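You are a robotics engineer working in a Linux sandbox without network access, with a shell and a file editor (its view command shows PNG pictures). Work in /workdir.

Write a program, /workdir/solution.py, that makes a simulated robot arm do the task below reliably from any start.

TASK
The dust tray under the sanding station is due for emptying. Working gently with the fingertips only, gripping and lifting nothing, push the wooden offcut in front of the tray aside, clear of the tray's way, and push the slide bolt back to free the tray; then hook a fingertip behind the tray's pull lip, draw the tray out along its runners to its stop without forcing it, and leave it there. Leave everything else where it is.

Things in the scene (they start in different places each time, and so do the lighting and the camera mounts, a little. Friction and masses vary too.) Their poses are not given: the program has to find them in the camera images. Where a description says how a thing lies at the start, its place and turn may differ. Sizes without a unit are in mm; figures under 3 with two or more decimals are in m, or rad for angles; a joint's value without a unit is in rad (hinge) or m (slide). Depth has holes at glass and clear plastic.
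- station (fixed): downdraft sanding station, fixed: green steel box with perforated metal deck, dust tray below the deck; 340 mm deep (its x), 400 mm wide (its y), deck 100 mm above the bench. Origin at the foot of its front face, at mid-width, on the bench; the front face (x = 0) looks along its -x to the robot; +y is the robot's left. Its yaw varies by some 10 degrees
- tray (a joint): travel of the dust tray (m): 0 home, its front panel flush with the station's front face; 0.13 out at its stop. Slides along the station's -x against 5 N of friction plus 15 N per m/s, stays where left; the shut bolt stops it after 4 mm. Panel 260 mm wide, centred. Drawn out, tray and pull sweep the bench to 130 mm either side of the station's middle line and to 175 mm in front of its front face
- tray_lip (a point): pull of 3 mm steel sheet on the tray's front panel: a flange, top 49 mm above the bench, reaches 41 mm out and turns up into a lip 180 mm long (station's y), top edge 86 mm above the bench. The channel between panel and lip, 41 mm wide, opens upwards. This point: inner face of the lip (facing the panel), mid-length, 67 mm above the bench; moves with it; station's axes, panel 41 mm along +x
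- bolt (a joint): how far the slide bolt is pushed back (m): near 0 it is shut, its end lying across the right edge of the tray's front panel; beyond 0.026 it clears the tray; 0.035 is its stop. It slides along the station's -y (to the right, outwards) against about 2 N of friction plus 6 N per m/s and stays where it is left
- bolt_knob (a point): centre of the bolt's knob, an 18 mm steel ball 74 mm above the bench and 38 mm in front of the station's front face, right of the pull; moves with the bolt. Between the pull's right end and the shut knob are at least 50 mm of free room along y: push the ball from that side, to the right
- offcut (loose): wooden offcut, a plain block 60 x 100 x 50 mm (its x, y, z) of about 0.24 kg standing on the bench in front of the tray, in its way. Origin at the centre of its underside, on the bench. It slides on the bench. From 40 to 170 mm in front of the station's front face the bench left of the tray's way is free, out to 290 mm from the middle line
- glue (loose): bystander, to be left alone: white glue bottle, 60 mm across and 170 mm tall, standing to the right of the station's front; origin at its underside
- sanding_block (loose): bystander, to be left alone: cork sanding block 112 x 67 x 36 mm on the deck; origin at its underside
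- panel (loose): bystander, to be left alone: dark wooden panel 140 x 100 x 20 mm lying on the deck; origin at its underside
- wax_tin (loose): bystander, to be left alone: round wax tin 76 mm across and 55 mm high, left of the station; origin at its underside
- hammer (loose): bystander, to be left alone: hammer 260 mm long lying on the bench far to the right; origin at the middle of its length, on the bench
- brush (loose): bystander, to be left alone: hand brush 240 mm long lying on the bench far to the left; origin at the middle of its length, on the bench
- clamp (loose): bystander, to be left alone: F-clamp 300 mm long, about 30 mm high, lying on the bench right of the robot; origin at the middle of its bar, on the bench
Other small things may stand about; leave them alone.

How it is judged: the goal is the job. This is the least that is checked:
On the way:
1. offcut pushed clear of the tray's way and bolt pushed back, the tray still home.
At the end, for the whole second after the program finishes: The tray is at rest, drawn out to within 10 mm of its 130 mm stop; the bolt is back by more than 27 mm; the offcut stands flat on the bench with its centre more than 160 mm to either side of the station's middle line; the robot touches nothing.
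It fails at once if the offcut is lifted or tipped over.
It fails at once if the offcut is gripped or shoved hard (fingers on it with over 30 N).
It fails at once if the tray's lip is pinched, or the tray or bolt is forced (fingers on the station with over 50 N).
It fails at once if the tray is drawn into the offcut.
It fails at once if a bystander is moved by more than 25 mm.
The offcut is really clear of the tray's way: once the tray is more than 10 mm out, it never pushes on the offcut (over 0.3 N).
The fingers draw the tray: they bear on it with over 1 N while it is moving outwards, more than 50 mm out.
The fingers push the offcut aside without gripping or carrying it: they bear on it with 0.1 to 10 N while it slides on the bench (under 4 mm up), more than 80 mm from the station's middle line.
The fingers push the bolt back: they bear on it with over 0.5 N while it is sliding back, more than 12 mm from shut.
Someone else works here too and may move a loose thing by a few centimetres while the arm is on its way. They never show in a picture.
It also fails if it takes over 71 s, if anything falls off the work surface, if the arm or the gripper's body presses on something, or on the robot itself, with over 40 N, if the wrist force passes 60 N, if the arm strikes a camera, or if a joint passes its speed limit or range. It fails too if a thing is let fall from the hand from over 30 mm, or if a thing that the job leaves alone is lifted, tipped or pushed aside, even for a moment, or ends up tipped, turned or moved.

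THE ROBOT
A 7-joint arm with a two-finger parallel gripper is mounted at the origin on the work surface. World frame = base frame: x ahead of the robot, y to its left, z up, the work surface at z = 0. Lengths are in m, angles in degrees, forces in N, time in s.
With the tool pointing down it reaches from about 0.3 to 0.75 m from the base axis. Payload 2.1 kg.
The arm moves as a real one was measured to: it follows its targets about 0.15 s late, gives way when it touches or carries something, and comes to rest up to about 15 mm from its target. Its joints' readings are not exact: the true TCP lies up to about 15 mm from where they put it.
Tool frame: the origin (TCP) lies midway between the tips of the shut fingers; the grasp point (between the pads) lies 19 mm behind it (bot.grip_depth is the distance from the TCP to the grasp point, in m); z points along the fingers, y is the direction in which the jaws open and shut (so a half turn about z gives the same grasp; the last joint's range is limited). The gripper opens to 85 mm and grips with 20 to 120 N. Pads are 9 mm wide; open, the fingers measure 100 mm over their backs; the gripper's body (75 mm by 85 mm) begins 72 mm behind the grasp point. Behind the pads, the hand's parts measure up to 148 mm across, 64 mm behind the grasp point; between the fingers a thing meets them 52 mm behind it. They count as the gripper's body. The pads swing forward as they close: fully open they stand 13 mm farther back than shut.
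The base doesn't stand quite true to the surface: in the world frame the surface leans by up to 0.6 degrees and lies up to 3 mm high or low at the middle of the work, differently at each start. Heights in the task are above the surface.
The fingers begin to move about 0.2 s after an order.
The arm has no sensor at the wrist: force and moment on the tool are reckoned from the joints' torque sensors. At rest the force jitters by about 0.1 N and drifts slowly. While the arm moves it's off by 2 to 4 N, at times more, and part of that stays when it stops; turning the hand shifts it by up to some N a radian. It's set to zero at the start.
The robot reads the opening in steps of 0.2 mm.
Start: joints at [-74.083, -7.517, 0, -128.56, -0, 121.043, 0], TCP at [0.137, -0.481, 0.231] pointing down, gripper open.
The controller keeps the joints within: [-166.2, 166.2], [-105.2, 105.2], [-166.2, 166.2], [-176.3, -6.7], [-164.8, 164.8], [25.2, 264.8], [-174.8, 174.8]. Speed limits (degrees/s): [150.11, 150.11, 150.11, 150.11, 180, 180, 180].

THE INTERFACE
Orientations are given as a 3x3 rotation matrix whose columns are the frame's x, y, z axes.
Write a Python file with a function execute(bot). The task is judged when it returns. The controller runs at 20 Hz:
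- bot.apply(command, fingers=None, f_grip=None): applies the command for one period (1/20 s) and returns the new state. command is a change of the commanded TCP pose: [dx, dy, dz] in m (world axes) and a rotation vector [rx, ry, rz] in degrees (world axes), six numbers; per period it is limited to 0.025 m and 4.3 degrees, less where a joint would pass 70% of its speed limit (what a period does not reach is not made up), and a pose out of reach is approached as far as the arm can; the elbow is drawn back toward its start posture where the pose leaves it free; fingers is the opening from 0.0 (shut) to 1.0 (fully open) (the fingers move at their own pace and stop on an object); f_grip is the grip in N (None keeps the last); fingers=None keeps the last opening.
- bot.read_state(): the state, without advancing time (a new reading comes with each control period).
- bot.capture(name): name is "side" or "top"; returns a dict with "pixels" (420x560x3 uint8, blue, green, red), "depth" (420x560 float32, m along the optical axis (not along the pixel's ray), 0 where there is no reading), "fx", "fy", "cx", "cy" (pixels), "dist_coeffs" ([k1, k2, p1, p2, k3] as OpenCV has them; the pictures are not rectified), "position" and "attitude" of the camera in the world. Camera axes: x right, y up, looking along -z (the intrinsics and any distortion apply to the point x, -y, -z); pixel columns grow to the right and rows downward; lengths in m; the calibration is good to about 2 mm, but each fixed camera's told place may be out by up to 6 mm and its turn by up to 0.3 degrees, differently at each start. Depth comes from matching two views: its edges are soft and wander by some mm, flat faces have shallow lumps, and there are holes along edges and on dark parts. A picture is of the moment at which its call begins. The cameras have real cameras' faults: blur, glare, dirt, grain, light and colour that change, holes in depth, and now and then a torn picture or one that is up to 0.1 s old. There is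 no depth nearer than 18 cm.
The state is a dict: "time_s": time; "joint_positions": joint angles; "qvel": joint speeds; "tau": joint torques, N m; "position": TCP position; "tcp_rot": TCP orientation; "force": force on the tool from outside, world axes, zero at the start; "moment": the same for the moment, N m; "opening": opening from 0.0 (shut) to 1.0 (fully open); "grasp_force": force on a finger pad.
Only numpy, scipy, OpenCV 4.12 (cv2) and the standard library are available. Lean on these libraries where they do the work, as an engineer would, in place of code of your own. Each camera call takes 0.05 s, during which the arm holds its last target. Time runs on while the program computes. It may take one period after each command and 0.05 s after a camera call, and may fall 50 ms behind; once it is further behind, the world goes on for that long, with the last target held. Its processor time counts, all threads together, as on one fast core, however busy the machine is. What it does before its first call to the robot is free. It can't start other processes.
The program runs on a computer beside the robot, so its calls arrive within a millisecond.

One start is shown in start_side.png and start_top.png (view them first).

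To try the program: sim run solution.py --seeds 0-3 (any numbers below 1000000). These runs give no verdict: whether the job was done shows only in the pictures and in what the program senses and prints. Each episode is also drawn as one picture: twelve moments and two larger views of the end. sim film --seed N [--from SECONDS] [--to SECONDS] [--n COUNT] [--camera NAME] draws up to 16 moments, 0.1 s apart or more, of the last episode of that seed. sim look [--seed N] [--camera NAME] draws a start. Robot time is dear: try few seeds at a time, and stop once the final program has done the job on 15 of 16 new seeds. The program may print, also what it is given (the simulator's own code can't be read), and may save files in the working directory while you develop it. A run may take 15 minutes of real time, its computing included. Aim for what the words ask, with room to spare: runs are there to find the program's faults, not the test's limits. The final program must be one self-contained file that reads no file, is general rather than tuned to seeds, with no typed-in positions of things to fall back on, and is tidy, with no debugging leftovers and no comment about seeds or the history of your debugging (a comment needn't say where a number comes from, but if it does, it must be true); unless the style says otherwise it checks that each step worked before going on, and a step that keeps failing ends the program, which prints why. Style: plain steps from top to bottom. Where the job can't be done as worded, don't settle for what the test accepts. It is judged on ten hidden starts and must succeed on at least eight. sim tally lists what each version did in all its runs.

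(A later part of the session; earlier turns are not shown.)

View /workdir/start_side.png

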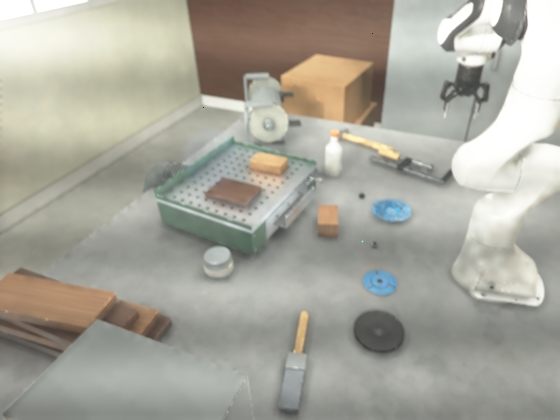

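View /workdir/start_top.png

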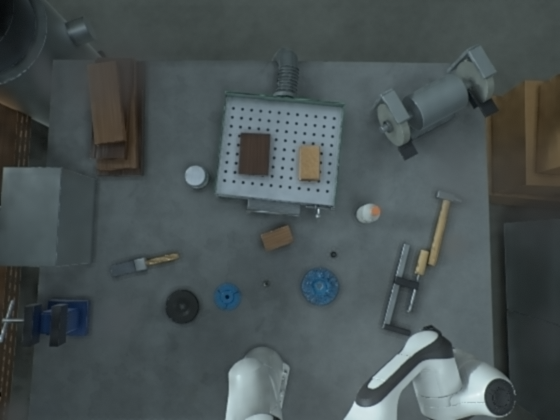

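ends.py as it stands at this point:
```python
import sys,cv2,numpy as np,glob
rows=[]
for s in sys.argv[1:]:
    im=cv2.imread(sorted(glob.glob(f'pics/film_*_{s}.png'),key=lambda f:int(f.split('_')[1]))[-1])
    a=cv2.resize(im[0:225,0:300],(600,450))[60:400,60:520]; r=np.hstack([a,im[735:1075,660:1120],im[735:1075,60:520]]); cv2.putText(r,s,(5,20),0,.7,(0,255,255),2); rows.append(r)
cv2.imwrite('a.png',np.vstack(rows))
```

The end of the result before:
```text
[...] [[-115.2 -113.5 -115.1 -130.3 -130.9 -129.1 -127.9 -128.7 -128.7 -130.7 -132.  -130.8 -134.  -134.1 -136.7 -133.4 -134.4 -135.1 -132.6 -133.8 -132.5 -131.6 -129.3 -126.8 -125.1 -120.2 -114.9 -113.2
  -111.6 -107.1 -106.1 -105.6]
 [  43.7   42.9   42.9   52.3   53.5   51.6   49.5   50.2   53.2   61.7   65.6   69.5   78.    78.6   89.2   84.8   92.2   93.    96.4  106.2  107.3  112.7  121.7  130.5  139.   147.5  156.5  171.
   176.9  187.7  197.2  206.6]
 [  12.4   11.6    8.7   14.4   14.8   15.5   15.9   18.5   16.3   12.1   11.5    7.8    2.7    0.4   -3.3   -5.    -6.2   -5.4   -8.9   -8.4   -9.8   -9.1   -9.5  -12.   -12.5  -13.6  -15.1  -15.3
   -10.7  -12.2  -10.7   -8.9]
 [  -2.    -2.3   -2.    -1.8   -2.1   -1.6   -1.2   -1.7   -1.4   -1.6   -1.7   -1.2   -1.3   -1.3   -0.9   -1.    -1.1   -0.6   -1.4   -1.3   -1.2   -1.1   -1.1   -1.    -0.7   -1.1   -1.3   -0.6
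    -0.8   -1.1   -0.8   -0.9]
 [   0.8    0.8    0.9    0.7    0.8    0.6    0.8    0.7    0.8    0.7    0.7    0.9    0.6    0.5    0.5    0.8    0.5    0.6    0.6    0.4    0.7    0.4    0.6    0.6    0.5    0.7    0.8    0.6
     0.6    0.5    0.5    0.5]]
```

```bash
cd /workdir; for r in 300-303 304-307; do sim run solution.py --seeds $r | grep -v -E "drawn|printed"; done; python3 ends.py 300 301 302 303; cp a.png b.png; python3 ends.py 304 305 306 307
```

View /workdir/b.png

View /workdir/a.png

```text
seed 300: ran (51.7 s)
  peaks (forces smoothed over 0.04 s; joint_speed as a share of its limit): {'wrist_N': 13.15, 'joint_speed': 0.2}
    offcut 207 mm left of the middle line, 111 mm before the station
    bolt at its stop after 33 mm
    tray out by 127 mm
seed 301: ran (52.35 s)
  peaks (forces smoothed over 0.04 s; joint_speed as a share of its limit): {'wrist_N': 13.48, 'joint_speed': 0.22}
    offcut 209 mm left of the middle line, 120 mm before the station
    bolt at its stop after 30 mm
    tray out by 131 mm
seed 302: ran (51.45 s)
  peaks (forces smoothed over 0.04 s; joint_speed as a share of its limit): {'wrist_N': 15.26, 'joint_speed': 0.27}
    offcut 207 mm left of the middle line, 129 mm before the station
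    bolt at its stop after 41 mm
    tray out by 129 mm
seed 303: ran (52.05 s)
  peaks (forces smoothed over 0.04 s; joint_speed as a share of its limit): {'wrist_N': 13.81, 'joint_speed': 0.19}
    offcut 204 mm left of the middle line, 119 mm before the station
    bolt at its stop after 30 mm
    tray out by 129 mm
4 run
seed 304: ran (52.5 s)
  peaks (forces smoothed over 0.04 s; joint_speed as a share of its limit): {'wrist_N': 11.92, 'joint_speed': 0.2}
    offcut 207 mm left of the middle line, 114 mm before the station
    bolt at its stop after 38 mm
    tray out by 129 mm
seed 305: ran (51.35 s)
  peaks (forces smoothed over 0.04 s; joint_speed as a share of its limit): {'wrist_N': 13.54, 'joint_speed': 0.24}
    offcut 206 mm left of the middle line, 118 mm before the station
    bolt at its stop after 31 mm
    tray out by 131 mm
seed 306: ran (49.95 s)
  peaks (forces smoothed over 0.04 s; joint_speed as a share of its limit): {'wrist_N': 13.89, 'joint_speed': 0.23}
    offcut 202 mm left of the middle line, 114 mm before the station
    bolt at its stop after 35 mm
    tray out by 131 mm
seed 307: ran (51.85 s)
  peaks (forces smoothed over 0.04 s; joint_speed as a share of its limit): {'wrist_N': 12.82, 'joint_speed': 0.25}
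    offcut 205 mm left of the middle line, 115 mm before the station
    bolt at its stop after 35 mm
    tray out by 131 mm
4 run
```

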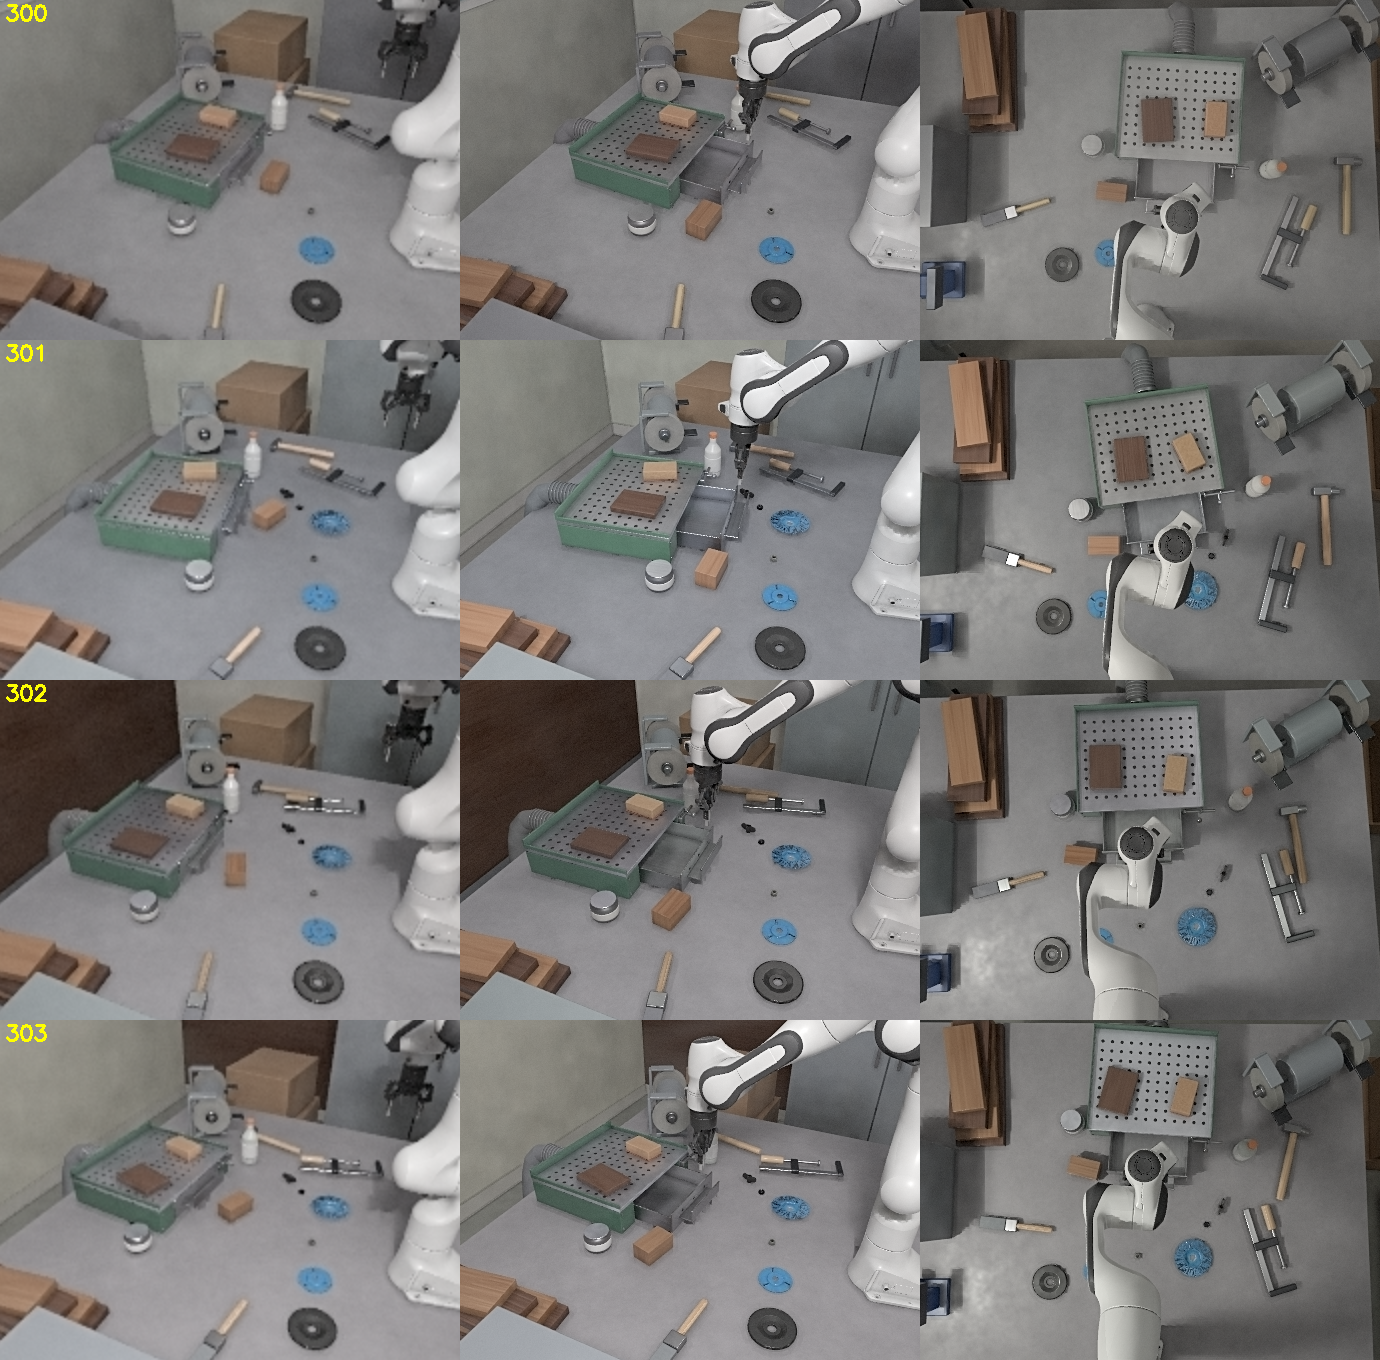

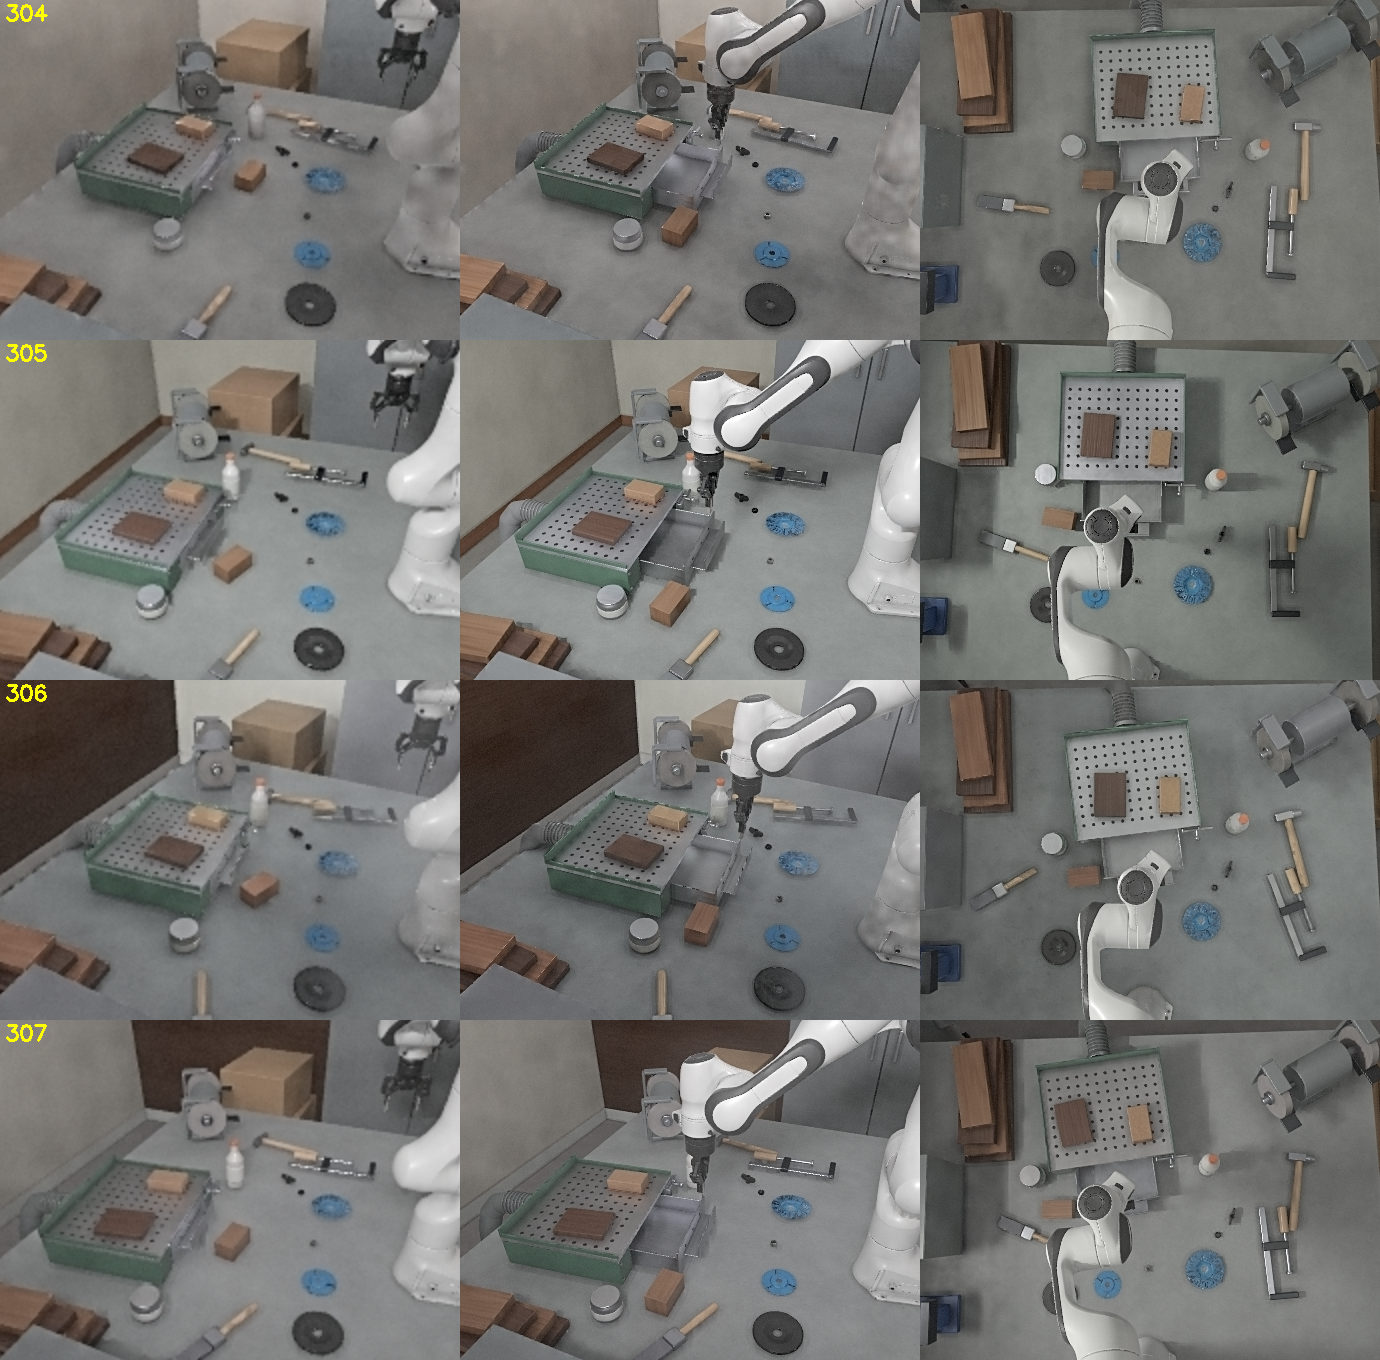

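```bash
cd /workdir; for r in 308-311 312-315; do sim run solution.py --seeds $r | grep -v -E "drawn|printed"; done; python3 ends.py 308 309 310 311; cp a.png b.png; python3 ends.py 312 313 314 315; sim tally | tail -30
```

View /workdir/b.png

View /workdir/a.png

```text
seed 308: ran (53.6 s)
  peaks (forces smoothed over 0.04 s; joint_speed as a share of its limit): {'wrist_N': 13.65, 'joint_speed': 0.23}
    offcut 203 mm left of the middle line, 111 mm before the station
    bolt at its stop after 39 mm
    tray out by 128 mm
seed 309: ran (51.45 s)
  peaks (forces smoothed over 0.04 s; joint_speed as a share of its limit): {'wrist_N': 13.79, 'joint_speed': 0.23}
    offcut 205 mm left of the middle line, 108 mm before the station
    bolt at its stop after 31 mm
    tray out by 130 mm
seed 310: ran (52.45 s)
  peaks (forces smoothed over 0.04 s; joint_speed as a share of its limit): {'wrist_N': 15.69, 'joint_speed': 0.24}
    offcut 210 mm left of the middle line, 113 mm before the station
    bolt at its stop after 35 mm
    tray out by 129 mm
seed 311: ran (50.45 s)
  peaks (forces smoothed over 0.04 s; joint_speed as a share of its limit): {'wrist_N': 13.8, 'joint_speed': 0.23}
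    offcut 208 mm left of the middle line, 115 mm before the station
    bolt at its stop after 34 mm
    tray out by 130 mm
4 run
seed 312: ran (54.3 s)
  peaks (forces smoothed over 0.04 s; joint_speed as a share of its limit): {'wrist_N': 13.0, 'joint_speed': 0.26}
    offcut 207 mm left of the middle line, 100 mm before the station
    bolt at its stop after 30 mm
    tray out by 129 mm
seed 313: ran (54.0 s)
  peaks (forces smoothed over 0.04 s; joint_speed as a share of its limit): {'wrist_N': 13.84, 'joint_speed': 0.25}
    offcut 213 mm left of the middle line, 118 mm before the station
    bolt at its stop after 28 mm
    tray out by 129 mm
seed 314: ran (53.05 s)
  peaks (forces smoothed over 0.04 s; joint_speed as a share of its limit): {'wrist_N': 12.96, 'joint_speed': 0.19}
    offcut 206 mm left of the middle line, 113 mm before the station
    bolt at its stop after 32 mm
    tray out by 129 mm
seed 315: ran (53.5 s)
  peaks (forces smoothed over 0.04 s; joint_speed as a share of its limit): {'wrist_N': 17.0, 'joint_speed': 0.26}
    offcut 208 mm left of the middle line, 112 mm before the station
    bolt at its stop after 31 mm
    tray out by 130 mm
4 run
versions 1-3: 11 runs
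version 4, dev.py: 2 runs, on seeds 0-1; peak wrist force 12 N, highest fall 0 mm, largest shift of a thing to be left alone 0 mm
version 5, dev.py: 1 runs, on seeds 0; peak wrist force 13 N, highest fall 0 mm, largest shift of a thing to be left alone 0 mm
version 6, cap.py: 24 runs, on seeds 100-123; peak wrist force 0 N, highest fall 0 mm, largest shift of a thing to be left alone 0 mm
version 7, dev.py: 4 runs, on seeds 1-4; peak wrist force 15 N, highest fall 0 mm, largest shift of a thing to be left alone 0 mm
version 8, dev.py: 4 runs, on seeds 1-2,5,120; peak wrist force 14 N, highest fall 0 mm, largest shift of a thing to be left alone 0 mm
version 9, dev.py: 4 runs, on seeds 6,108,110,120; peak wrist force 14 N, highest fall 0 mm, largest shift of a thing to be left alone 0 mm
version 10, dev2.py: 1 runs, on seeds 108; peak wrist force 14 N, highest fall 0 mm, largest shift of a thing to be left alone 0 mm
version 11, dev.py: 1 runs, on seeds 120; peak wrist force 13 N, highest fall 0 mm, largest shift of a thing to be left alone 0 mm
version 12, dev.py: 4 runs, on seeds 6,108,110,120; peak wrist force 15 N, highest fall 0 mm, largest shift of a thing to be left alone 0 mm
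version 13, solution.py: 10 runs, on seeds 200-209; peak wrist force 16 N, highest fall 0 mm, largest shift of a thing to be left alone 0 mm
version 14, dev2.py: 1 runs, on seeds 207; peak wrist force 6 N, highest fall 0 mm, largest shift of a thing to be left alone 0 mm
version 15, solution.py as it stands: 16 runs, on seeds 300-315; peak wrist force 17 N, highest fall 0 mm, largest shift of a thing to be left alone 0 mm
```

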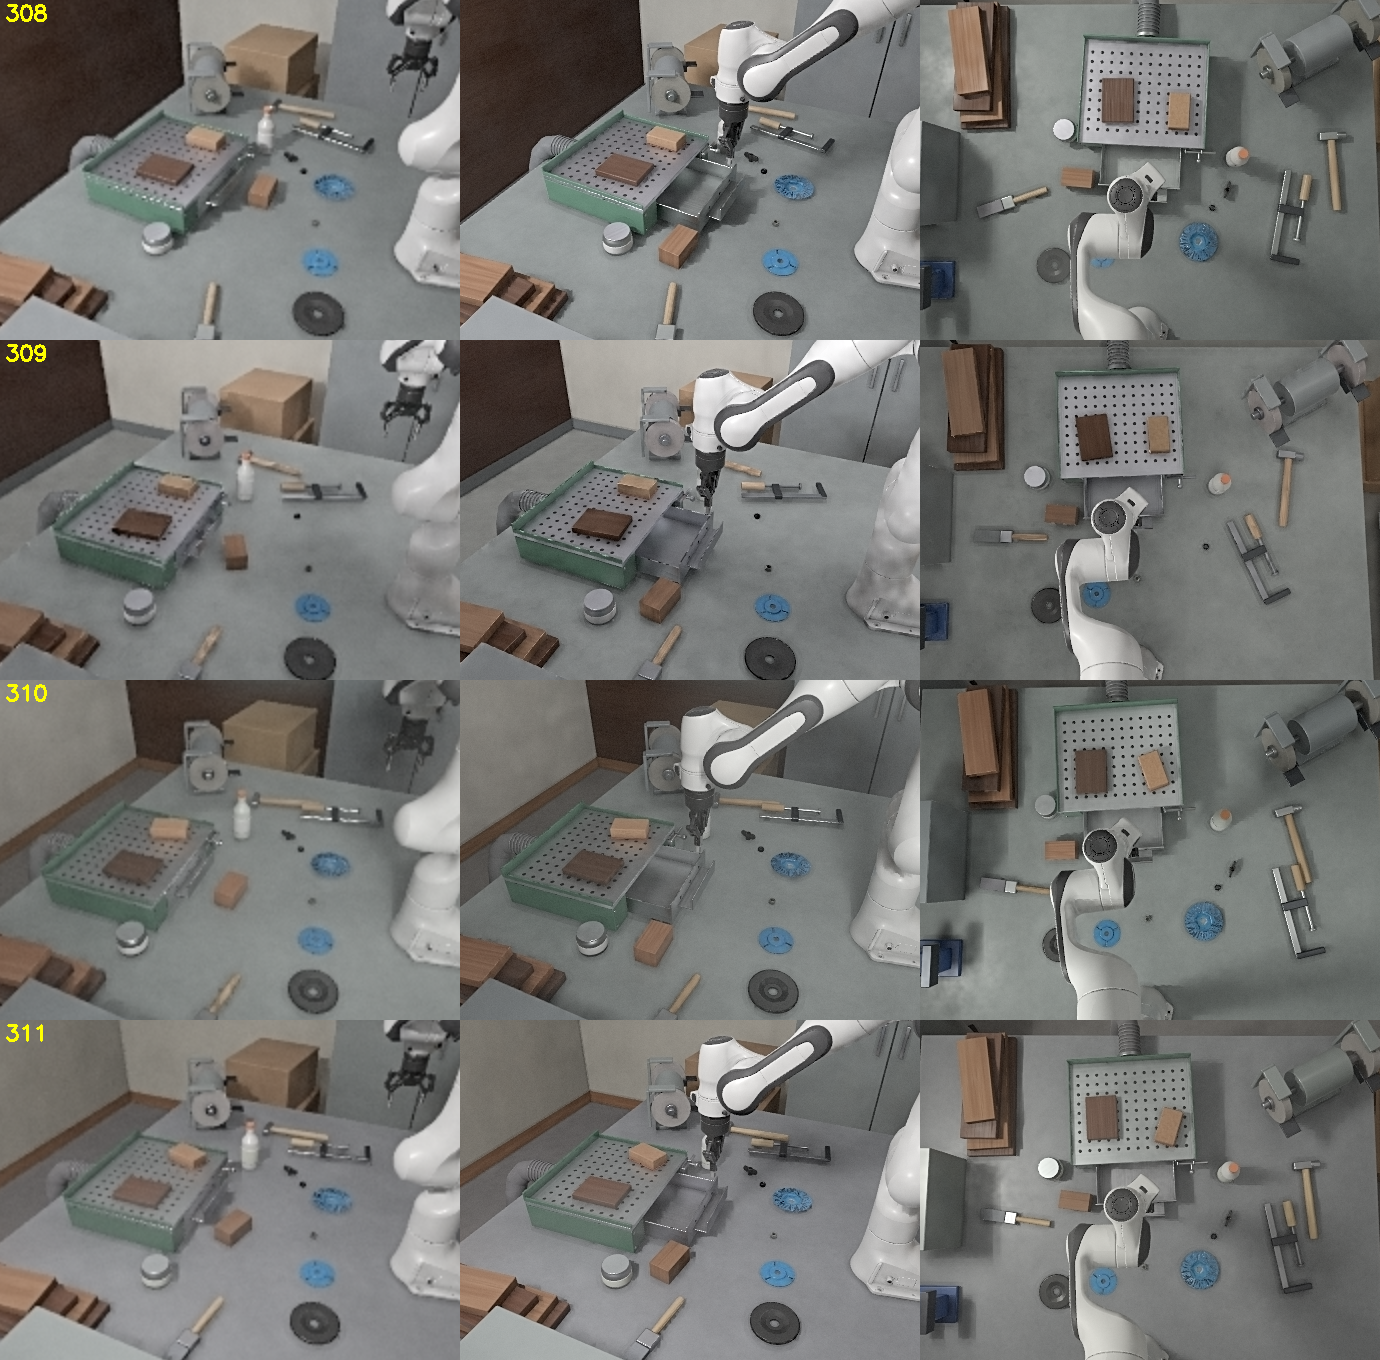

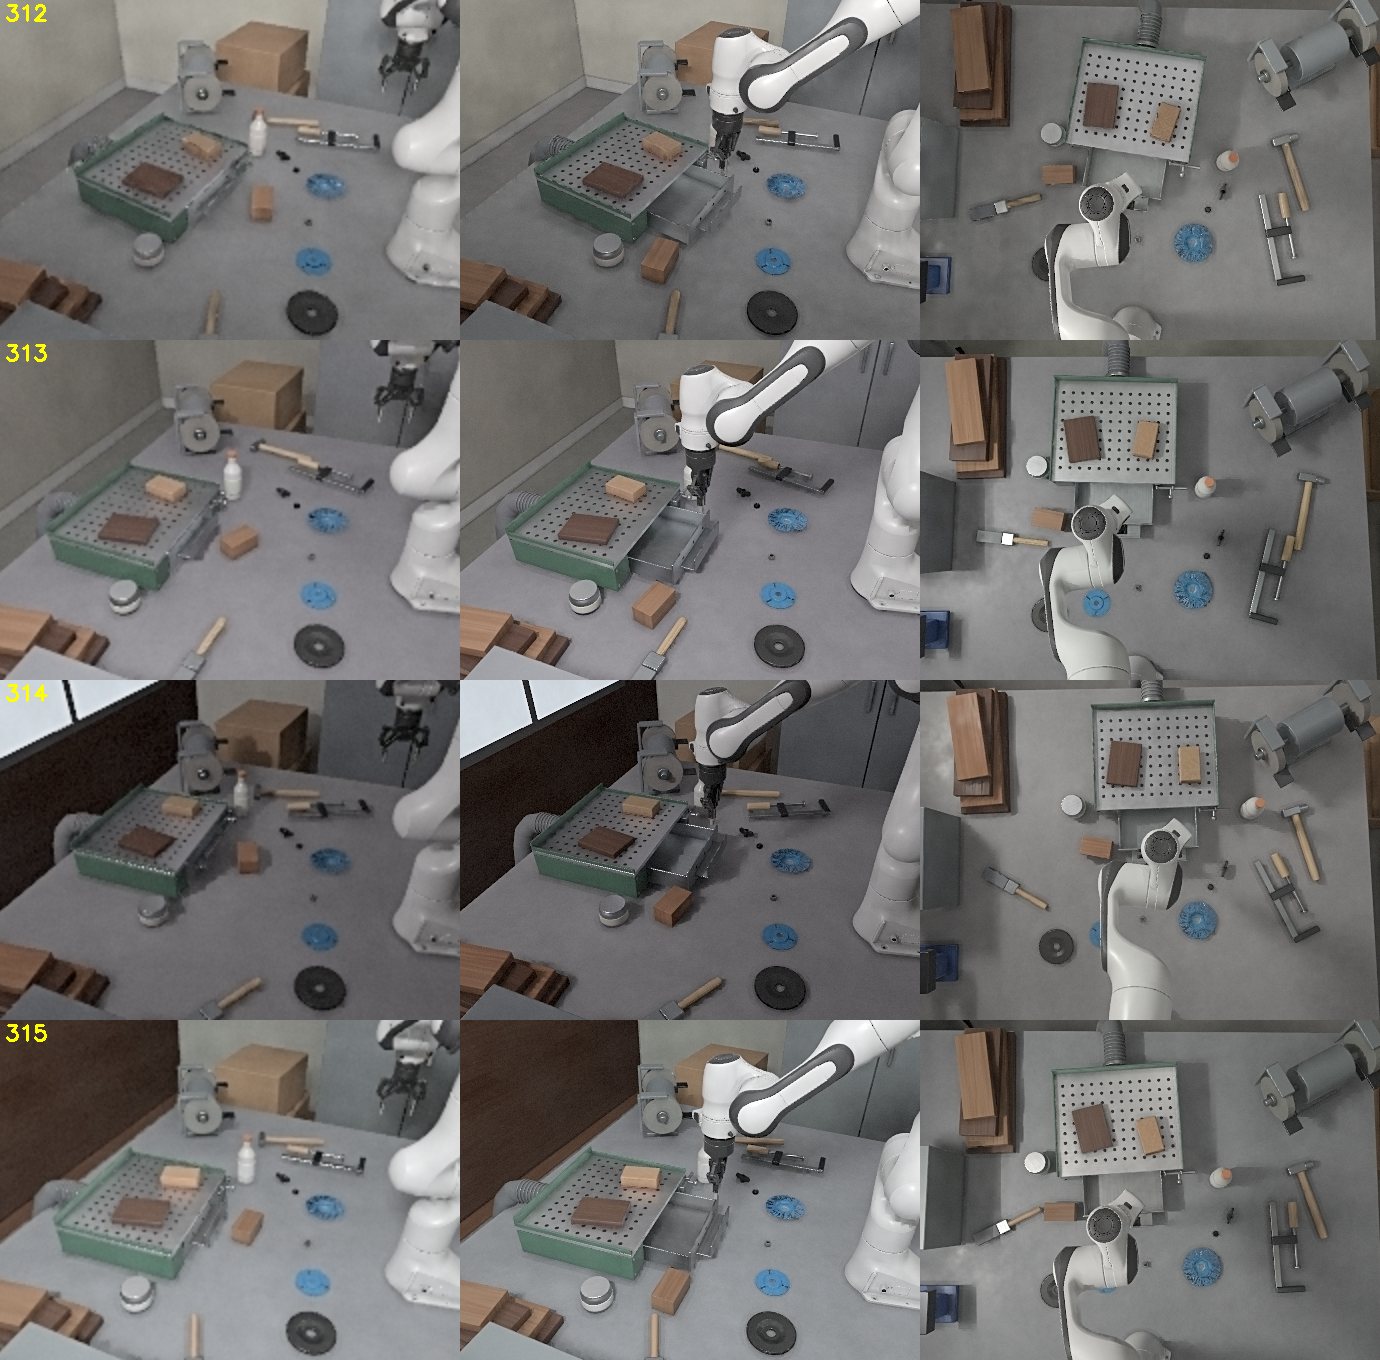

